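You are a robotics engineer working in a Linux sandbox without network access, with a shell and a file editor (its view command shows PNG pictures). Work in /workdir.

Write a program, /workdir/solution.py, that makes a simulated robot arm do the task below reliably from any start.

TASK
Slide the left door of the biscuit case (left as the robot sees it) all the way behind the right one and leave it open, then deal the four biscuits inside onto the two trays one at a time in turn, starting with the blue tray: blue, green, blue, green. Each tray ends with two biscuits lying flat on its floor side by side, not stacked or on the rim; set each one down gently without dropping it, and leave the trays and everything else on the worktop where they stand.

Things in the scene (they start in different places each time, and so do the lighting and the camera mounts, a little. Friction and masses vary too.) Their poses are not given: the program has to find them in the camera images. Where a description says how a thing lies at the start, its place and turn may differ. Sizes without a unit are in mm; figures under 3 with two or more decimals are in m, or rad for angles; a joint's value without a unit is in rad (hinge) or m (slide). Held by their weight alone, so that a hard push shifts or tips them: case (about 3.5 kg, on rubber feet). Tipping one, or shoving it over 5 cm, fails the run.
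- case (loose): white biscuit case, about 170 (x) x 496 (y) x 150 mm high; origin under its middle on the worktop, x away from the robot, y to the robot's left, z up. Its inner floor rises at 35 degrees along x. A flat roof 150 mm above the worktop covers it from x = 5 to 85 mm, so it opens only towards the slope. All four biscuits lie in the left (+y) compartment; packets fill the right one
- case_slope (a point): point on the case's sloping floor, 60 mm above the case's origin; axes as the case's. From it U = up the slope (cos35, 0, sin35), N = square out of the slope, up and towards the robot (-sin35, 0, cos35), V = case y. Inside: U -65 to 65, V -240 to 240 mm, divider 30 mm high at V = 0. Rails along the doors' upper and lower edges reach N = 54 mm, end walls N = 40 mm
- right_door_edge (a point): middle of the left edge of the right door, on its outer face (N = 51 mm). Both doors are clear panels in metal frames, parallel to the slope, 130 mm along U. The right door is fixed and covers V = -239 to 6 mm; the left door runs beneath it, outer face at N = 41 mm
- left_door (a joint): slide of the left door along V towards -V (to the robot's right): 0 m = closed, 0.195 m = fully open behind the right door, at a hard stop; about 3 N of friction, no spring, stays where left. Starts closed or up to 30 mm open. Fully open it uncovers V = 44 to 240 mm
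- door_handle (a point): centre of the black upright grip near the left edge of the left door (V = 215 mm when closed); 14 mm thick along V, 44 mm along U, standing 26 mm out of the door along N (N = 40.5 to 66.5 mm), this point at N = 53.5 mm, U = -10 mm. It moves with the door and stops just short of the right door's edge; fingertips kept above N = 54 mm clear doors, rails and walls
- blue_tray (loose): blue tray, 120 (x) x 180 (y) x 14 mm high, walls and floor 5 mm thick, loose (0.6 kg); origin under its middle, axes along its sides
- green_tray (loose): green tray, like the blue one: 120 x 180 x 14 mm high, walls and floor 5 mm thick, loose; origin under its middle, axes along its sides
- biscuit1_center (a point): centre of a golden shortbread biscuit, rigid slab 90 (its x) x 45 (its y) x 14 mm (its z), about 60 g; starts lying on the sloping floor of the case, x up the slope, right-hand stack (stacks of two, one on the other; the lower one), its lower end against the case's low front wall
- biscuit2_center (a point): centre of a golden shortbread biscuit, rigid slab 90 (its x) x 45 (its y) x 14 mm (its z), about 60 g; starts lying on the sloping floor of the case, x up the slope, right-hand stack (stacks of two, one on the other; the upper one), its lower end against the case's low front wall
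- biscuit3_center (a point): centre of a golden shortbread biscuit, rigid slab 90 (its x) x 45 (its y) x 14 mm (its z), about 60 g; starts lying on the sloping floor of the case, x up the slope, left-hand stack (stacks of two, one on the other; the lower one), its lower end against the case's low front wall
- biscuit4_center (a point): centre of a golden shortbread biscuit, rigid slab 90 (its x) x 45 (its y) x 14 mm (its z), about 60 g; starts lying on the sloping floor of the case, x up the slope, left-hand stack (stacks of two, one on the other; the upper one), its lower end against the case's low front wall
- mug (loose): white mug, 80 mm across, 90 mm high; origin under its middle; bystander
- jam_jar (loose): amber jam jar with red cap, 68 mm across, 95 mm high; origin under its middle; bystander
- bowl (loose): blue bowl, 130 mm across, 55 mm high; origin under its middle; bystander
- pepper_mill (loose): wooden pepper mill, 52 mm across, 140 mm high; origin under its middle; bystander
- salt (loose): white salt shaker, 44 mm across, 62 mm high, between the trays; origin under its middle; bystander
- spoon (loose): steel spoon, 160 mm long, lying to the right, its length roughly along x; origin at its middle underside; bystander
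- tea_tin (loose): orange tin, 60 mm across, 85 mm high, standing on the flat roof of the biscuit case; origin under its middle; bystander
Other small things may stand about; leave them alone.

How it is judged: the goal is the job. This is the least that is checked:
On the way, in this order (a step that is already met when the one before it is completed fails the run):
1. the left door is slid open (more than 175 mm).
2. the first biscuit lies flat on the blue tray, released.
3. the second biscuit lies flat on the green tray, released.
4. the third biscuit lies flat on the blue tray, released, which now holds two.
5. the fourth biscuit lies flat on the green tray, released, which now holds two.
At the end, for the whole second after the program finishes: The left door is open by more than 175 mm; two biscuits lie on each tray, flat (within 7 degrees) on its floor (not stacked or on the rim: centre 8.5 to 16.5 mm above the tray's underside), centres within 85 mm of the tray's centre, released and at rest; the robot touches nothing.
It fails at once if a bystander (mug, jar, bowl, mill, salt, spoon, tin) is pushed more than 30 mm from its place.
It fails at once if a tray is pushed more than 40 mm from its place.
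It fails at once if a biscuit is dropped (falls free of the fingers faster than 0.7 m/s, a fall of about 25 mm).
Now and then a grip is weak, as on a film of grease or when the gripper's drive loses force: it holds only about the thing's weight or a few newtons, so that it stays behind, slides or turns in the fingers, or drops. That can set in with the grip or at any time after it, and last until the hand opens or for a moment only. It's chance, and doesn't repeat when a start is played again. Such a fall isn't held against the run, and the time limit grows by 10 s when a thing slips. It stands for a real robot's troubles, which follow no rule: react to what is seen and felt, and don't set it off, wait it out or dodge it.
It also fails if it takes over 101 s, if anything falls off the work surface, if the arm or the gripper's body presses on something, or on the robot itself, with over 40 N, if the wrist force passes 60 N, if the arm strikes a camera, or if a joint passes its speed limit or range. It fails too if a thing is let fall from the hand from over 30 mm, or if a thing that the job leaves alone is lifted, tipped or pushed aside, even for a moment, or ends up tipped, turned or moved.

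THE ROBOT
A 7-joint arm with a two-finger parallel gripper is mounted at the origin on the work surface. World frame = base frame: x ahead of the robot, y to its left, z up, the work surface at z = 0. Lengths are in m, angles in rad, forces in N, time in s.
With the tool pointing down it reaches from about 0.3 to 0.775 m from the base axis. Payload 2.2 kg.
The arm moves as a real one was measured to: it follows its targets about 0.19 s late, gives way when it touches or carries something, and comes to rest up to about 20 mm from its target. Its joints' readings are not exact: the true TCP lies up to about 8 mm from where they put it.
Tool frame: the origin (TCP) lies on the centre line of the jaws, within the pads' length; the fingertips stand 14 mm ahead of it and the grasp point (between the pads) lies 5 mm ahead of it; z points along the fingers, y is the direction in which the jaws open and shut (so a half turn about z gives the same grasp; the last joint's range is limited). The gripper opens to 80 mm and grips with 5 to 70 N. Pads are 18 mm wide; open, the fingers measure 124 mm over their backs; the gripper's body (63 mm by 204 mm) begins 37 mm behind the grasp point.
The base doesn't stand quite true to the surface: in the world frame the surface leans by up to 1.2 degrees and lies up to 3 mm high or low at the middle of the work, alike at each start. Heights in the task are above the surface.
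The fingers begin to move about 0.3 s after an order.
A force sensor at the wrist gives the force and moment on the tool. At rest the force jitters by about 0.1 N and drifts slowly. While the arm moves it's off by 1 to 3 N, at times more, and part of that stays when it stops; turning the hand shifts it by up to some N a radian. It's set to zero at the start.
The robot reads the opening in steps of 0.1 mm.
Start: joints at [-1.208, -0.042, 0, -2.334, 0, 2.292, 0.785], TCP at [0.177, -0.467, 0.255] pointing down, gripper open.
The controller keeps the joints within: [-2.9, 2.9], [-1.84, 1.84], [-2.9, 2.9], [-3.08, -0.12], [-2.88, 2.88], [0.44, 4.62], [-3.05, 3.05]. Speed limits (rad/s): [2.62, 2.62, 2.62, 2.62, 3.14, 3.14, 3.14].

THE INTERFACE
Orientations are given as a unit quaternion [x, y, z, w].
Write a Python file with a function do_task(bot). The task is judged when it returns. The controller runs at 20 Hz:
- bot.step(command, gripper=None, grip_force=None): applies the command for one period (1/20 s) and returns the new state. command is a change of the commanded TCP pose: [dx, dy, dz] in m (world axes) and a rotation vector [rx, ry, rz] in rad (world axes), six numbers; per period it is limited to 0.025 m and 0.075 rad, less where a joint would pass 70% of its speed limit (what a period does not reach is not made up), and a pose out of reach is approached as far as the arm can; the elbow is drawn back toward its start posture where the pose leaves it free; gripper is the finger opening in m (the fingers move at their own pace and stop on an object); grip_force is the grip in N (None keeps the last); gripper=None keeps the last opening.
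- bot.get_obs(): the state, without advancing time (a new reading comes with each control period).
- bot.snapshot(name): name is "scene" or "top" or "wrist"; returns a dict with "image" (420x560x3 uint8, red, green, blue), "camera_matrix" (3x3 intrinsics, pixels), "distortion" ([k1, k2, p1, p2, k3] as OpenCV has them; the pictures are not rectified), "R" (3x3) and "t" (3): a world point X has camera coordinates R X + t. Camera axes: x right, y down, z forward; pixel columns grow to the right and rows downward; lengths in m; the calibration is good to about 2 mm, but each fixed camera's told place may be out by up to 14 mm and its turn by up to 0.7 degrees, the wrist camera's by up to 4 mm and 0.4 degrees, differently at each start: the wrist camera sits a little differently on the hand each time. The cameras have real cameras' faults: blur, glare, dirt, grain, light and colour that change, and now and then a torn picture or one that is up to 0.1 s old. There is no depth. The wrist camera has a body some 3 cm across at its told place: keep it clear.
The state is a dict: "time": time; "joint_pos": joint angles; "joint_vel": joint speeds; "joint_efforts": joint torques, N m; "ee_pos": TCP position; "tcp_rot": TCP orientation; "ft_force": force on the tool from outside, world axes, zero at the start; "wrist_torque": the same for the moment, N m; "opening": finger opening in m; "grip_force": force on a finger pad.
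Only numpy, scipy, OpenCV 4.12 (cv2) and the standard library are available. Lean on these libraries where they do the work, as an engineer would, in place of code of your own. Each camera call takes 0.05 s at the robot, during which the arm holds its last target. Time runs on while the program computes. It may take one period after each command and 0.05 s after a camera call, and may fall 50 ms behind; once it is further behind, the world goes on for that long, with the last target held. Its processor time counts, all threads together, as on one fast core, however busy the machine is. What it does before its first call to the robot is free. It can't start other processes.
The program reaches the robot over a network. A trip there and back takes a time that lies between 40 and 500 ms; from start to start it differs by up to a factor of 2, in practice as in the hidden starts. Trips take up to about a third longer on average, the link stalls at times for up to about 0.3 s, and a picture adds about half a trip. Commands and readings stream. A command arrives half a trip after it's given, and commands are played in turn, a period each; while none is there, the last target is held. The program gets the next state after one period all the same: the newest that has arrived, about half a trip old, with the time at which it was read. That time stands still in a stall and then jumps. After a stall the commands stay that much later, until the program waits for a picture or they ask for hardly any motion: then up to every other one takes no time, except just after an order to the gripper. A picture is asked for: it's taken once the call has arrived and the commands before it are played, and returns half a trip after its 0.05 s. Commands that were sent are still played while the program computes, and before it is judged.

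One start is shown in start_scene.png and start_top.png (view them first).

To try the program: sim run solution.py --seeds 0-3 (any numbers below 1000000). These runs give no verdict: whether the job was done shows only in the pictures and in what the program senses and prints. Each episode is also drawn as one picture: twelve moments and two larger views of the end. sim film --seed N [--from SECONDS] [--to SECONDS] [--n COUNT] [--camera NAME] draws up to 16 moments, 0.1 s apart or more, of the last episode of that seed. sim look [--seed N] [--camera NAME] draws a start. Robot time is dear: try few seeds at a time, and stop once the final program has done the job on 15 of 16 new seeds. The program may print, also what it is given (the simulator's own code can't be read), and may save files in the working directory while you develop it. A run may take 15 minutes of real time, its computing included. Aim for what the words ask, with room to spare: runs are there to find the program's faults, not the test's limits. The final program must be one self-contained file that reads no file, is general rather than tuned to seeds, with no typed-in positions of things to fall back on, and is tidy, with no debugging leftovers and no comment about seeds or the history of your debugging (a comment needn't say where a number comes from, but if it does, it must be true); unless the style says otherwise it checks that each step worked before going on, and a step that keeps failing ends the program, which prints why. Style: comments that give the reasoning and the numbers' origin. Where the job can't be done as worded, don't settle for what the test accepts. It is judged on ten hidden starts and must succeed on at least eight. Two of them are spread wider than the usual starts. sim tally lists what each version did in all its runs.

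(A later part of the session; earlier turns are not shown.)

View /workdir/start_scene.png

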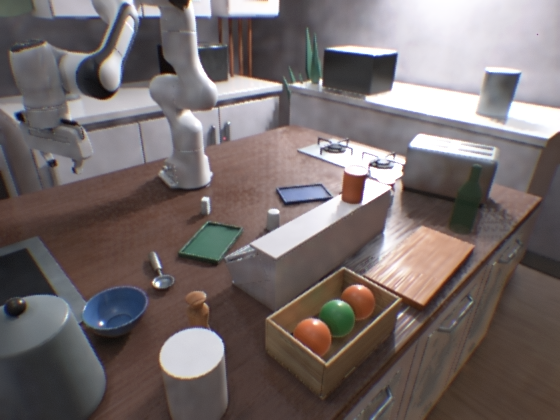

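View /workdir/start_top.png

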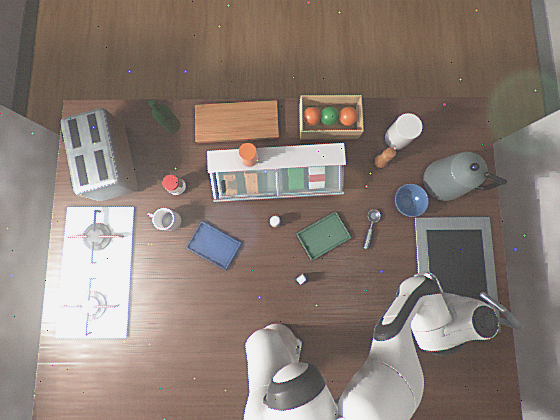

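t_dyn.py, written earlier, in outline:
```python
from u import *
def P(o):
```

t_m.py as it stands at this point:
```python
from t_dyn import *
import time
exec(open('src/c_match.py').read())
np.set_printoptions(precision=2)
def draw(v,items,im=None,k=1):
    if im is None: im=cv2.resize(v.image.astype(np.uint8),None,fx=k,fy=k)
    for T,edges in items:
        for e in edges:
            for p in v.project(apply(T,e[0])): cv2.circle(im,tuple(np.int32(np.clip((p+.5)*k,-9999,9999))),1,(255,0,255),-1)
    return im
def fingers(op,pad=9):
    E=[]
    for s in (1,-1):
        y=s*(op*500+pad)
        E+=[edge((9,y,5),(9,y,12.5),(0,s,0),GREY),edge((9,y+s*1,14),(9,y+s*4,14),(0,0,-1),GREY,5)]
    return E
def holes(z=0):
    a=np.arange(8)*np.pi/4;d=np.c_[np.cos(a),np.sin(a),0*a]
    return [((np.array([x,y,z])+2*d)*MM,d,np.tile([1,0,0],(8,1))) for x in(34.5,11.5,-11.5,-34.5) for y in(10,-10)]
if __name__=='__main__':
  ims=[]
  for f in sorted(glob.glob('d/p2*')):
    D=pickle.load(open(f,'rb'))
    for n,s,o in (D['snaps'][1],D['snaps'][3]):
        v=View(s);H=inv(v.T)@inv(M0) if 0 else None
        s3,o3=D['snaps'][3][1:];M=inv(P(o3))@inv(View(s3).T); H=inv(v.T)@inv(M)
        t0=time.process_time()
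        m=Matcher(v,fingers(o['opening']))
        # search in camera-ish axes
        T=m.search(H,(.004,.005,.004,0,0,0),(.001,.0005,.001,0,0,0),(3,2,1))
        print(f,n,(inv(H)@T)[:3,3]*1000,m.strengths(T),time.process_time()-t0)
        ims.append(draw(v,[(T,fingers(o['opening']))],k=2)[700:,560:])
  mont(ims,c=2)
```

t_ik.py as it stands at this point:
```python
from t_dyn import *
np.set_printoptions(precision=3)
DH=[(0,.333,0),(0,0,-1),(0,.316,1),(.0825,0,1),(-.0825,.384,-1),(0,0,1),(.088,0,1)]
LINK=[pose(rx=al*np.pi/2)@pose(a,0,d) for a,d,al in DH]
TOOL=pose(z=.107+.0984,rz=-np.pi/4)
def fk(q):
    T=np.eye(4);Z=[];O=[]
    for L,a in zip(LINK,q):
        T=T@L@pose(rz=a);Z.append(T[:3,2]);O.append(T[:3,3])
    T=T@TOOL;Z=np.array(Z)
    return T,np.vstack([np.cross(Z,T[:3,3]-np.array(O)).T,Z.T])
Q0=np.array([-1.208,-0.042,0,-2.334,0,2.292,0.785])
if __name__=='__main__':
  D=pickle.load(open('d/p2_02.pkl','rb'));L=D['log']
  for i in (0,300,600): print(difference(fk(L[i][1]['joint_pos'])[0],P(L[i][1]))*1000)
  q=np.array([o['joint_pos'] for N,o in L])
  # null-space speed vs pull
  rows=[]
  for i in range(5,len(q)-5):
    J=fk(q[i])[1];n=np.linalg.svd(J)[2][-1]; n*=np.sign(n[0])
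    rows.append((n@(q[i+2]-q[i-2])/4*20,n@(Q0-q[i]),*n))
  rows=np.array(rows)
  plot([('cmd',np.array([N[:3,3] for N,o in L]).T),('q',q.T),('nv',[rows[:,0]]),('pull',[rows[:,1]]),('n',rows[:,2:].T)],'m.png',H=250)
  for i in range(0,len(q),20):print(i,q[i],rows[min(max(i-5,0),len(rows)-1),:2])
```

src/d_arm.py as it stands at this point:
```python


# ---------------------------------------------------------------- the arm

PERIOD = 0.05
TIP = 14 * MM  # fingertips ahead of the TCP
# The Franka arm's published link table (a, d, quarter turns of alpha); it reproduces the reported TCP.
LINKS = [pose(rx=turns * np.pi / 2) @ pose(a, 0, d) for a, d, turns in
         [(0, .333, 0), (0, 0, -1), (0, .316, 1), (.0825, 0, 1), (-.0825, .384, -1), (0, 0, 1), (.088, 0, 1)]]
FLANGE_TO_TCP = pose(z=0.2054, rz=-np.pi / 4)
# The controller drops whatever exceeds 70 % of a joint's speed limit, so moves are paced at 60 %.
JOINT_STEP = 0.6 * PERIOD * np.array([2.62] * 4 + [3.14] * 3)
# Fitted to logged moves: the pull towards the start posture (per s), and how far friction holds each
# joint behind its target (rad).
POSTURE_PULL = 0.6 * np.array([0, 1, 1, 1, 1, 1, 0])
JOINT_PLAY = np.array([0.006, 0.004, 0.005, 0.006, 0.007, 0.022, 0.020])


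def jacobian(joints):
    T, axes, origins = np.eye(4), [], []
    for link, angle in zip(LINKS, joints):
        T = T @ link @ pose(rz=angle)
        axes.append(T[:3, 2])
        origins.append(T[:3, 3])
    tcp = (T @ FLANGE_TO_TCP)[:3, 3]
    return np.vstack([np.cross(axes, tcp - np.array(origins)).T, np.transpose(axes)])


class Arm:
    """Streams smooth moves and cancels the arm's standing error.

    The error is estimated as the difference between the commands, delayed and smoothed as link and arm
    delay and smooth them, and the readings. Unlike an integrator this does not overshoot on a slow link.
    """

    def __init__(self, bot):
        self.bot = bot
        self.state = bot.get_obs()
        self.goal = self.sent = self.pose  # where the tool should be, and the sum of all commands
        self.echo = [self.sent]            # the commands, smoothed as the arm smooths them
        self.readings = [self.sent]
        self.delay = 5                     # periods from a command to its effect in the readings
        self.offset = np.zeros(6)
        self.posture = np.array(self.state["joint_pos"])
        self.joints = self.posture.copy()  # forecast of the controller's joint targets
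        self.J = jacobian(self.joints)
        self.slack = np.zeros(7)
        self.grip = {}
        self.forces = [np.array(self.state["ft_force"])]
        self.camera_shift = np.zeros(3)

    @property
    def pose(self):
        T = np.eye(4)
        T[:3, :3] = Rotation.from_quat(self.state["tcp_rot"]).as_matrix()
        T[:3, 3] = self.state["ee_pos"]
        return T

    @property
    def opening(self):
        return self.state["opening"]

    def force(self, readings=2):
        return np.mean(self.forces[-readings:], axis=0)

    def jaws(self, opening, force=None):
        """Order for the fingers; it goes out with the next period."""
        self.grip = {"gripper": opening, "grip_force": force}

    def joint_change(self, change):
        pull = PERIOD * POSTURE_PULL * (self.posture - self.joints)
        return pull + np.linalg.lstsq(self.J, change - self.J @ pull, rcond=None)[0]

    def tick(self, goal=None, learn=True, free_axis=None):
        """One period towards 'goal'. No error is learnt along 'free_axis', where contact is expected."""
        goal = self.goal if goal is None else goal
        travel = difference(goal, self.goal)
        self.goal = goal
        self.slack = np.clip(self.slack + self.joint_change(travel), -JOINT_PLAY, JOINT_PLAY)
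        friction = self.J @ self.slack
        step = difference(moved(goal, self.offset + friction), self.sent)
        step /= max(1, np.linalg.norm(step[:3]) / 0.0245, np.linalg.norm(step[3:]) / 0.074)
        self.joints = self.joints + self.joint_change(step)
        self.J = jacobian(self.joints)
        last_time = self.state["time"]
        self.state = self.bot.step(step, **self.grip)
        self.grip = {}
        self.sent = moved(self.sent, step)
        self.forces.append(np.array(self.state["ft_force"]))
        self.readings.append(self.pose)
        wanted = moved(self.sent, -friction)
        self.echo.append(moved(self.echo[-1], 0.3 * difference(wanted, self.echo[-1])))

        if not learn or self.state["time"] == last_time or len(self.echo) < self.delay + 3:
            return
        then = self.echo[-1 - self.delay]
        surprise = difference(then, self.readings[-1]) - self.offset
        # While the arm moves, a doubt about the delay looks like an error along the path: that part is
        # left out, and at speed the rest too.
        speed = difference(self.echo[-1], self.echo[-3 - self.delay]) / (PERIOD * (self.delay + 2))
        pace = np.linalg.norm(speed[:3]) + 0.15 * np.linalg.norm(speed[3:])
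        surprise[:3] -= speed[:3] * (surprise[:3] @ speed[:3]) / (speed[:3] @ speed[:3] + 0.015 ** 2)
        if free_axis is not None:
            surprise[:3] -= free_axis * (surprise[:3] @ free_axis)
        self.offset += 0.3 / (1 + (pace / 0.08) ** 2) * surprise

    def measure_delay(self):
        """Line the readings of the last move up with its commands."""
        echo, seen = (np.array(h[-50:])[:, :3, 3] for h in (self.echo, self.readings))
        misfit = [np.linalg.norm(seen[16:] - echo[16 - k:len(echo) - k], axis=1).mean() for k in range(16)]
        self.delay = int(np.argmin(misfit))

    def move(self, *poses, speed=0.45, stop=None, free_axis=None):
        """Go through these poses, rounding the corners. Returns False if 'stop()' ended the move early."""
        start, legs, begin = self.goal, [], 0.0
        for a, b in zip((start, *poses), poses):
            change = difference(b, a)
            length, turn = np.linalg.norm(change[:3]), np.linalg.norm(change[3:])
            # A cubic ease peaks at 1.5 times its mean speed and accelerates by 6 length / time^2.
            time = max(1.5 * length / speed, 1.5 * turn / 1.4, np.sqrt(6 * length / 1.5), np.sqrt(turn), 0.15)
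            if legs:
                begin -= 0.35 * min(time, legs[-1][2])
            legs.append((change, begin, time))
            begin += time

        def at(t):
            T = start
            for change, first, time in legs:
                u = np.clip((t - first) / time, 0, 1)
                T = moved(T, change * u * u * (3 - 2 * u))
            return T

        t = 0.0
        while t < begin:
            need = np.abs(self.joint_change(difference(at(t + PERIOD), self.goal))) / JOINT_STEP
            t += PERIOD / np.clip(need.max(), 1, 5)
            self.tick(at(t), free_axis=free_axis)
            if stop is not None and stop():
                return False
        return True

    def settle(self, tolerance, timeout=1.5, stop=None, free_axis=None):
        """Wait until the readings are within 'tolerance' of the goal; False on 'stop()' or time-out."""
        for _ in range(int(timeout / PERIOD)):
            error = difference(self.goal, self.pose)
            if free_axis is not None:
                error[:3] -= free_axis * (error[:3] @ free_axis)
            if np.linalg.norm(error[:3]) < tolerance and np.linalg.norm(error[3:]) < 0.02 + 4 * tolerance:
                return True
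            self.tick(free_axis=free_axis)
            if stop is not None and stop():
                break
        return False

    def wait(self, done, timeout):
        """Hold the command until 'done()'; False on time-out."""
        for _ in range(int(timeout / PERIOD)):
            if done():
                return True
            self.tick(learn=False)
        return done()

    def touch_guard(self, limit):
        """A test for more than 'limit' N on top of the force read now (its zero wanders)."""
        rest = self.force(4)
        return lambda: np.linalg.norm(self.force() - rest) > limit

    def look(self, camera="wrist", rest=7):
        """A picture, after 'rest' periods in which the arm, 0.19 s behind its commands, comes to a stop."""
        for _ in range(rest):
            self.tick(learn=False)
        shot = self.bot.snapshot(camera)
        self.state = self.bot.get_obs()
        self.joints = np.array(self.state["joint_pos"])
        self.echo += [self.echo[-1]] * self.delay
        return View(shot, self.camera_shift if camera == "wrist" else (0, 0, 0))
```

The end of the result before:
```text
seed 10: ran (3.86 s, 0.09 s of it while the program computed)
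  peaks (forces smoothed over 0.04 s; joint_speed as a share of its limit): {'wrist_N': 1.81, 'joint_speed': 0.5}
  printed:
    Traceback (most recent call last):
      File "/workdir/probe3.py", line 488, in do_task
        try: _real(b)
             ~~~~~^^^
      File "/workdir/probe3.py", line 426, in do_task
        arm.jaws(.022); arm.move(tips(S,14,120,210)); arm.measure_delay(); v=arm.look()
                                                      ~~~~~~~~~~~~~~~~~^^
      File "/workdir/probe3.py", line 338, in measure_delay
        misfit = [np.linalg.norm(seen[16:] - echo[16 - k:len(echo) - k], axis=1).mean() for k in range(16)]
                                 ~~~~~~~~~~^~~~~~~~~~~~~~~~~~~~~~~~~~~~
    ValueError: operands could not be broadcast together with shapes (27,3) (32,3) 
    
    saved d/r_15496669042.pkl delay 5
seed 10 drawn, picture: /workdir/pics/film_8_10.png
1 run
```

```bash
cd /workdir; python3 - <<'E'
s=open('src/d_arm.py').read()
s=s.replace("np.array(h[-50:])[:, :3, 3] for h in","np.array(h[-36:])[:, :3, 3] for h in")
open('src/d_arm.py','w').write(s)
E
cat src/{a_base,b_view,c_match,d_arm,p3,z_log}.py > probe3.py; sim run probe3.py --seeds 10
cat > show.py <<'E'
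import sys
from t_dyn import *
f=sys.argv[1] if len(sys.argv)>1 and sys.argv[1]!='-' else max(glob.glob('d/r_*'),key=__import__('os').path.getmtime)
D=pickle.load(open(f,'rb'));L=D['log']
ims=[]
for s in D['snaps']:
    im=s[1]['image'].copy();cv2.putText(im,f"{len(ims)} t={s[2]['time']:.1f}",(5,20),0,.7,(255,0,255),2);ims.append(im)
mont(ims,'m.png',4 if len(ims)<17 else 5)
e=np.array([difference(P(L[i][1]),L[max(0,i-7)][0]) for i in range(len(L))])*1000
plot([('goal',np.array([l[0][:3,3] for l in L]).T),('e',np.clip(e[:,:3].T,-10,10)),('er',np.clip(e[:,3:].T,-40,40)),('off',np.array([l[3][:3]*1000 for l in L]).T),('q',np.array([l[1]['joint_pos'] for l in L]).T),('f',np.array([l[1]['ft_force'] for l in L]).T),('grip',[[l[1]['opening']*1000 for l in L],[l[1]['grip_force'] for l in L]])],'m2.png',H=200)
E
python3 show.py
```

View /workdir/m.png

View /workdir/m2.png

```text
seed 10: ran (52.26 s, 0.27 s of it while the program computed)
  peaks (forces smoothed over 0.04 s; joint_speed as a share of its limit): {'wrist_N': 13.7, 'joint_speed': 0.71}
  printed:
    finger [-3.5 -1.  -1.2]
    R [-21.5 104.5  24.8]
    shift [13.6  2.1  7.9]
    R [-20.  103.2  28. ]
    glass True [-10.  117.3  45.9] [-1.4 -2.9  2.6] 7.7417
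    True 10.4
    door [-10.3  36.4  58.9] [ 6.8  3.2 -2.6] 14.15
    L [-20.9 181.6  31.1]
    biscuit True [ 0.7 -1.2  3.1] [-1.7 -3.   3.3] 21.1333
    False 24.3917
    True 25.25
    0.044838 24.999366402626038
    tray True [-0.1  0.4 -7. ] [-1.1 -2.5  3.4] 35.2417
    body105 True [-21.2 103.7  21.9] [-1.6 -1.5  4.5] 44.625
    body112 True [-22.9 109.2  21.1] [-3.6 -1.9  4.1] 49.075
    saved d/r_15560850618.pkl delay 5
seed 10 drawn, picture: /workdir/pics/film_9_10.png
1 run
```

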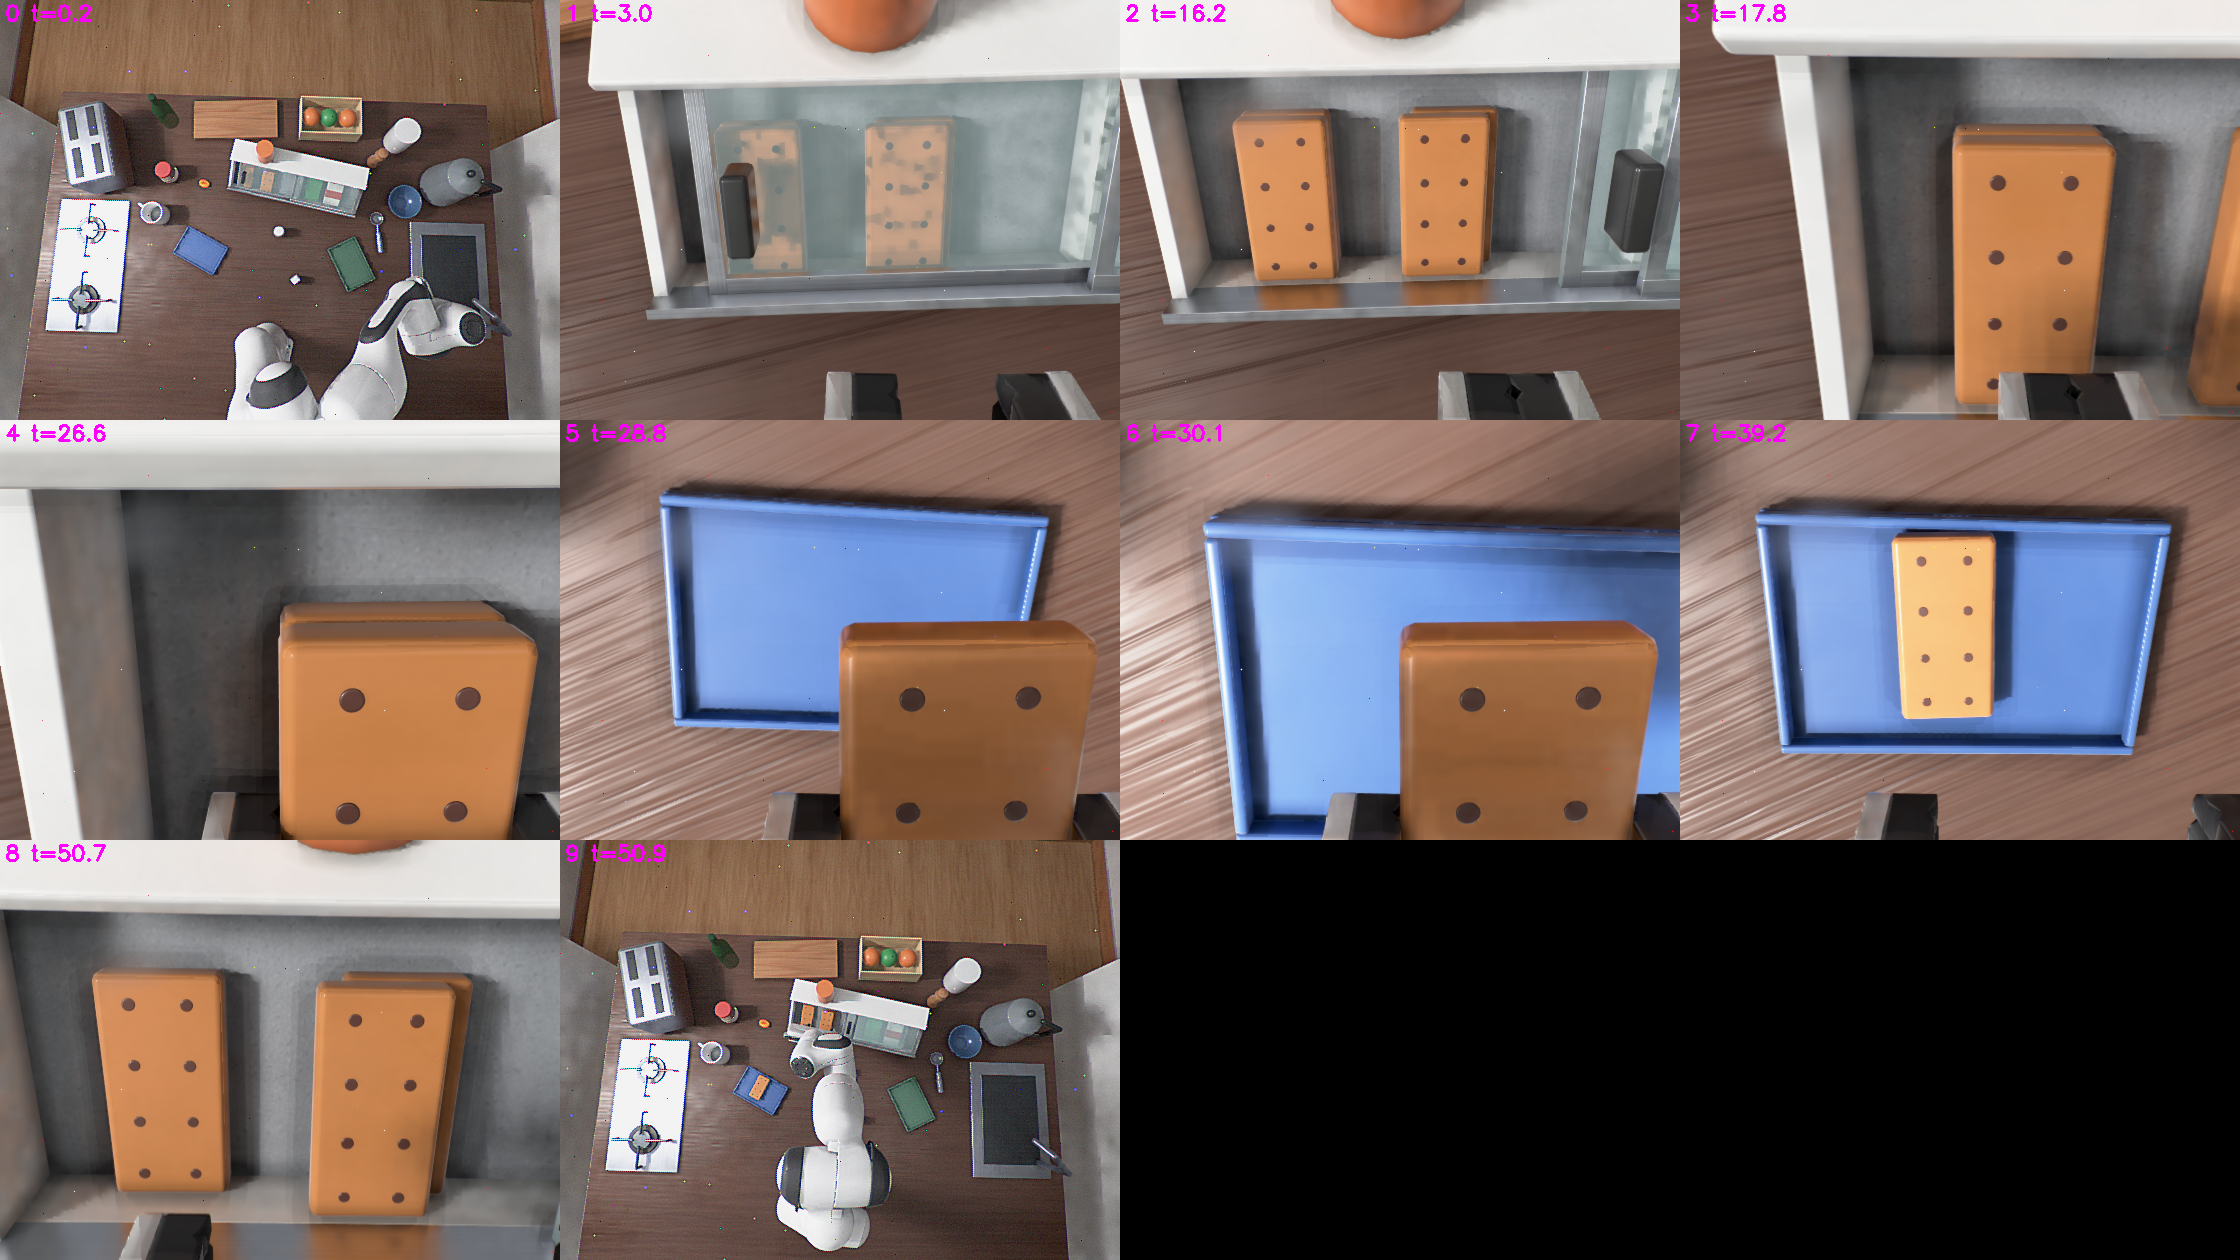

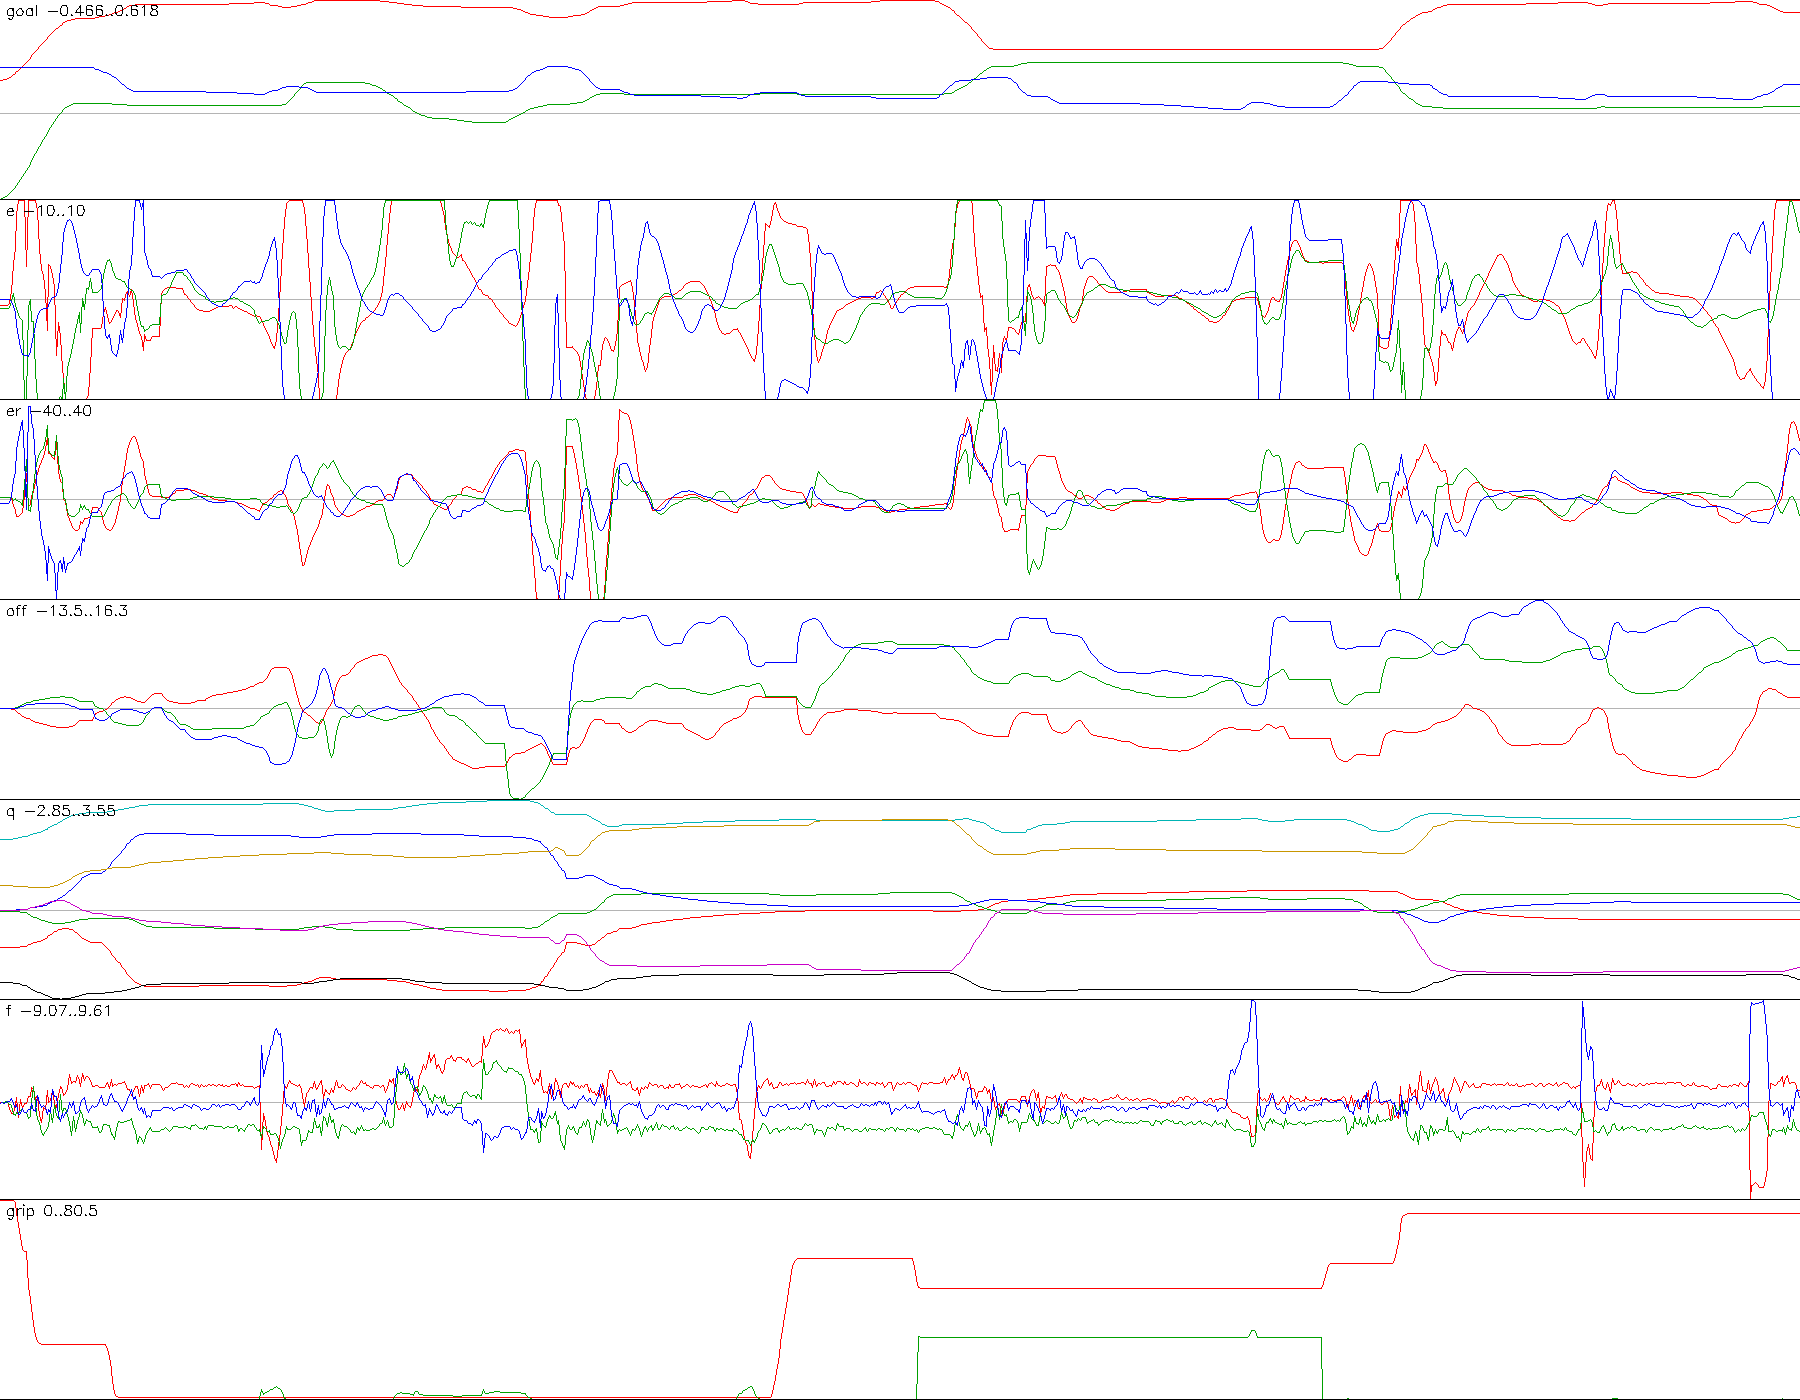

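```bash
cd /workdir; cat > t_h.py <<'E'
from t_m import *
D=pickle.load(open('d/r_15560850618.pkl','rb'))
def holes2(p,w):
    a=np.arange(8)*np.pi/4;d=np.c_[np.cos(a),np.sin(a),0*a]
    return [((np.array([x*p,y,0])+2*d)*MM,d,np.tile([1,0,0],(8,1))) for x in(1.5,.5,-.5,-1.5) for y in(w,-w)]
def blobs(v):
    g=v.image[...,0];b=cv2.morphologyEx(g,cv2.MORPH_BLACKHAT,np.ones((35,35)));m=(b>45).astype(np.uint8)
    n,l,st,c=cv2.connectedComponentsWithStats(m)
    return np.array([c[i] for i in range(1,n) if 25<st[i,4]<700 and .7<st[i,2]/st[i,3]<1.4 and st[i,4]>.65*st[i,2]*st[i,3]])
n,s,o,sh,i=D['snaps'][4];v=View(s,sh);print(blobs(v))
n,s,o,sh,i=D['snaps'][7];v=View(s,sh);c=blobs(v);c=c[(c[:,0]>220)&(c[:,0]<310)];print(c)
H=P(o)
# tray fit
def tray(): 
    col=(-1,0,1)
    return [edge((60,-75,0),(60,75,0),(-1,0,0),col,20),edge((-60,-75,14),(-60,75,14),(1,0,0),col,20),edge((-50,90,14),(50,90,14),(0,-1,0),col,15),edge((-50,-90,14),(50,-90,14),(0,1,0),col,15)]
T0=H@DOWN@pose(-.01,.021,-.166)
T=Matcher(v,tray()).search(T0,(.02,.02,.012,0,0,.1),(.003,.003,.004,0,0,.03),(6,3,1));print(T[:3,3]*1000)
F=T@pose(z=.019)
def bp(v,c,F):
    C=apply(inv(F),v.eye);d=(np.c_[c,np.ones(len(c))]@inv(v.K).T)@v.T[:3,:3]@F[:3,:3];return (C-d*(C[2]/d[:,2])[:,None])*1000
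print(bp(v,c,F))
pl=v.plan(v.image,F,(.07,.1),.0002).astype(np.uint8)
for x in range(0,701,50):cv2.line(pl,(x,0),(x,1000),(0,0,0))
for x in range(0,1001,50):cv2.line(pl,(0,x),(700,x),(0,0,0))
mont([pl],c=1)
E
python3 t_h.py
cat > t_seq.py <<'E'
from t_ik import *
import sys
LO=np.array([-2.9,-1.84,-2.9,-3.08,-2.88,.44,-3.05]);HI=np.array([2.9,1.84,2.9,-.12,2.88,4.62,3.05])
exec(open('src/d_arm.py').read())
VM=np.array([2.62]*4+[3.14]*3)*.7*.05
class Mock:
    def __init__(s): s.q=Q0.copy();s.t=0;s.Q=[];s.lost=0
    def get_obs(s):
        T=fk(s.q)[0];return dict(time=s.t,joint_pos=s.q.copy(),ee_pos=T[:3,3],tcp_rot=Rotation.from_matrix(T[:3,:3]).as_quat(),ft_force=np.zeros(3),opening=0)
    def step(s,d,**k):
        T,J=fk(s.q);G=moved(T,d);Jp=np.linalg.pinv(J);q=s.q+(np.eye(7)-Jp@J)@(.05*POSTURE_PULL*(Q0-s.q))+Jp@d
        T,J=fk(q);q=q+np.linalg.pinv(J)@difference(G,T)
        k=max(1,np.max(abs(q-s.q)/VM));s.q=s.q+(q-s.q)/k;s.lost+=np.linalg.norm(d[:3])*(1-1/k);s.t+=.05;s.Q.append(s.q);return s.get_obs()
def tips(F,u,v,n,roll=0,pitch=0): return F@pose(u*MM,v*MM,n*MM)@pose(rx=roll)@pose(ry=pitch)@pose(z=TIP)@DOWN
JOINT_PLAY*=0
def run(a):
    seed,var=a
    r=np.random.default_rng(seed);cy=r.uniform(-.32,.28)
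    S=pose(r.uniform(.57,.69),r.uniform(-.13,.15),.012,rz=cy)@SLOPE
    trs=[]
    for sg in r.permutation([1,-1]):
        x,y=r.uniform(.32,.49),sg*r.uniform(.14,.32);w=r.uniform(-np.pi/2,np.pi/2)+cy;az=np.arctan2(y,x)
        if .785+az-w>2.6:w+=np.pi
        trs.append(pose(x,y,.008,rz=w))
    b=Mock();arm=Arm(b);ot=arm.tick;arm.tick=lambda g=None,**k:ot(g,learn=False)
    def hold(t):
        arm.wait(lambda:0,t);arm.joints=b.q.copy()
    def via(G):
        az=np.arctan2(G[1,3],G[0,3]);return pose(*G[:3,3],rz=az)@pose(ry=-.61-var[1])@DOWN
    V=tips(S,14,120,205);marks=[]
    if var[0]==1: 
        az=np.arctan2(V[1,3],V[0,3]);arm.move(pose(.58*np.cos(az),.58*np.sin(az),.26,rz=az)@pose(ry=-.2)@DOWN,V)
    elif var[0]==2: arm.move(pose(.5,-.3,.27,rz=-.5)@DOWN,V)
    elif var[0]==3: arm.move(pose(.55,-.2,.29,rz=-.35)@DOWN,pose(.57,V[1,3],.29,rz=.1)@pose(ry=-.3)@DOWN,V)
    else: arm.move(V)
    hold(.4);marks.append(len(b.Q))
    arm.move(tips(S,-10,246,85),tips(S,-10,246,53));hold(.7);arm.move(tips(S,-10,30,53),speed=.15);hold(.5);arm.move(tips(S,-10,55,70),tips(S,0,100,170));hold(.4);marks.append(len(b.Q))
    for k,(v,n,roll) in enumerate([(185,17,0),(105,18,-.1),(185,3,0),(143,3,0)]):
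        G=tips(S,-22,v,90)
        arm.move(*([via(tips(S,-22,v,130))] if var[1] and k else []),G);hold(.4)
        if k==3:
            arm.move(tips(S,-25,62,12,-.35,-.05),speed=.1);hold(.8);arm.move(tips(S,-25,105,12,-.35,-.05),speed=.06);arm.move(G);hold(.4)
        arm.move(tips(S,-22,v,n,roll,-.05),speed=.1);hold(2.2)
        arm.move(tips(S,-18,v,120),tips(trs[k%2],10,-21,160));hold(.4);arm.move(tips(trs[k%2],0,35,8),speed=.15);hold(2.5);arm.move(tips(trs[k%2],10,-21,150));hold(.4)
    Q=np.array(b.Q);return np.r_[np.minimum(Q-LO,HI-Q).min(0),b.t,b.lost*1000,Q[marks[1]][[0,2,4]]]
if __name__=='__main__':
    from multiprocessing import Pool
    np.set_printoptions(precision=2)
    for var in [(0,0),(1,0),(2,0),(3,0),(3,.15)]:
        R=np.array(Pool(4).map(run,[(i,var) for i in range(40)]))
        print(var,'min margin',R[:,:7].min(0),'n<0',(R[:,:7]<0).sum(0),'t',R[:,7].mean().round(1),R[:,7].max().round(1),'lost',R[:,8].mean().round(),R[:,8].max().round(),'flipped',(R[:,10]>1.5).sum())
E
OMP_NUM_THREADS=1 python3 t_seq.py
```

View /workdir/m.png

```text
[[466.9  278.08]
 [351.71 280.01]
 [454.09 389.97]
 [347.42 392.43]]
[[240.9  140.9 ]
 [287.3  140.21]
 [242.97 191.06]
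 [287.66 190.29]
 [287.83 237.08]
 [245.   238.18]
 [288.35 280.65]
 [246.56 281.75]]
[343.01 277.51   2.38]
[[ 41.71  17.29   0.  ]
 [ 42.5   -3.06   0.  ]
 [ 18.52  16.59   0.  ]
 [ 19.37  -3.69   0.  ]
 [ -3.75  -4.24   0.  ]
 [ -4.8   15.85   0.  ]
 [-26.73  -4.97   0.  ]
 [-27.82  15.27   0.  ]]
(0, 0) min margin [-2.09  0.34 -1.64  0.05  0.3   0.02 -0.12] n<0 [ 8  0 10  0  0  0  3] t 65.4 69.4 lost 31.0 408.0 flipped 22
(1, 0) min margin [-2.09  0.34 -1.64  0.19 -0.1   0.02 -0.12] n<0 [4 0 5 0 2 0 2] t 66.1 71.5 lost 33.0 376.0 flipped 5
(2, 0) min margin [-2.09  0.34 -1.64  0.19  0.3   0.02 -0.15] n<0 [6 0 8 0 0 0 2] t 65.3 69.0 lost 22.0 325.0 flipped 6
(3, 0) min margin [-2.09  0.34 -1.64  0.18  0.15  0.02 -0.12] n<0 [4 0 5 0 0 0 2] t 65.9 69.9 lost 31.0 417.0 flipped 4
(3, 0.15) min margin [-2.09  0.33 -1.64  0.05 -1.54  0.02 -0.76] n<0 [6 0 5 0 7 0 9] t 67.6 71.5 lost 41.0 387.0 flipped 4
```

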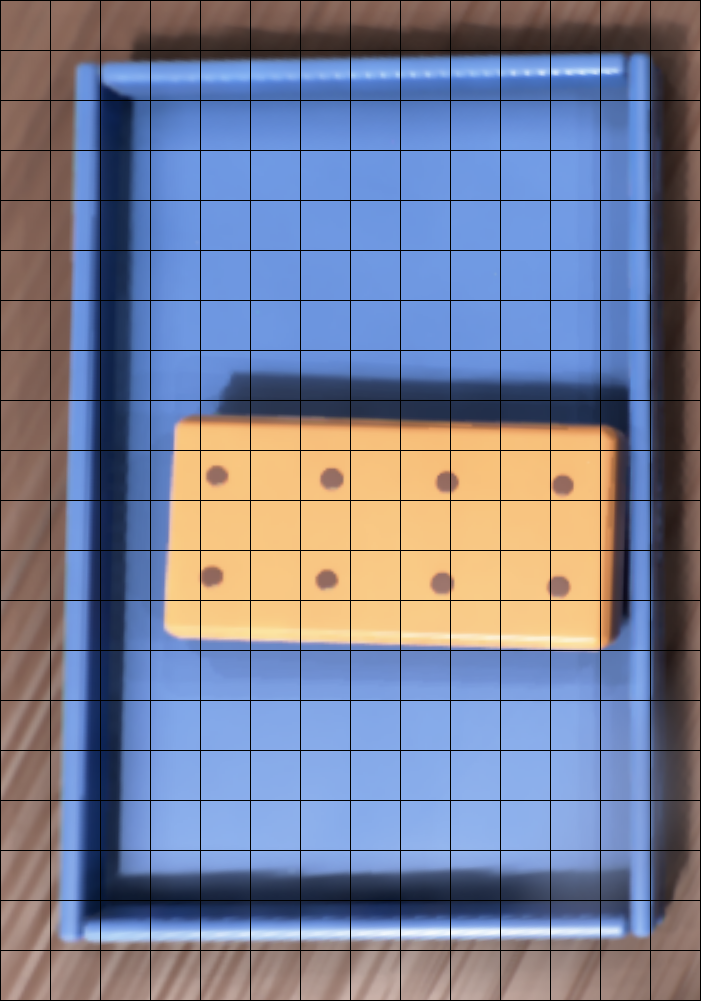

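```bash
cd /workdir; sed -i 's/    Q=np.array(b.Q);return/    Q=np.array(b.Q)\n    if len(var)>2: return Q,S,marks\n    return/' t_seq.py; cat > t_seq2.py <<'E'
from t_seq import *
from multiprocessing import Pool
R=Pool(4).map(run,[(i,(3,0,1)) for i in range(40)])
ser=[]
for i,(Q,S,m) in enumerate(R):
    mg=np.minimum(Q-LO,HI-Q).min(0); mg[5]=1
    if mg.min()<.1: ser.append((f'{i} {S[:2,3].round(2)} yaw {yaw_of(S):.2f}',Q.T))
plot(ser[:8],'m.png',H=230)
E
OMP_NUM_THREADS=1 python3 t_seq2.py
```

View /workdir/m.png

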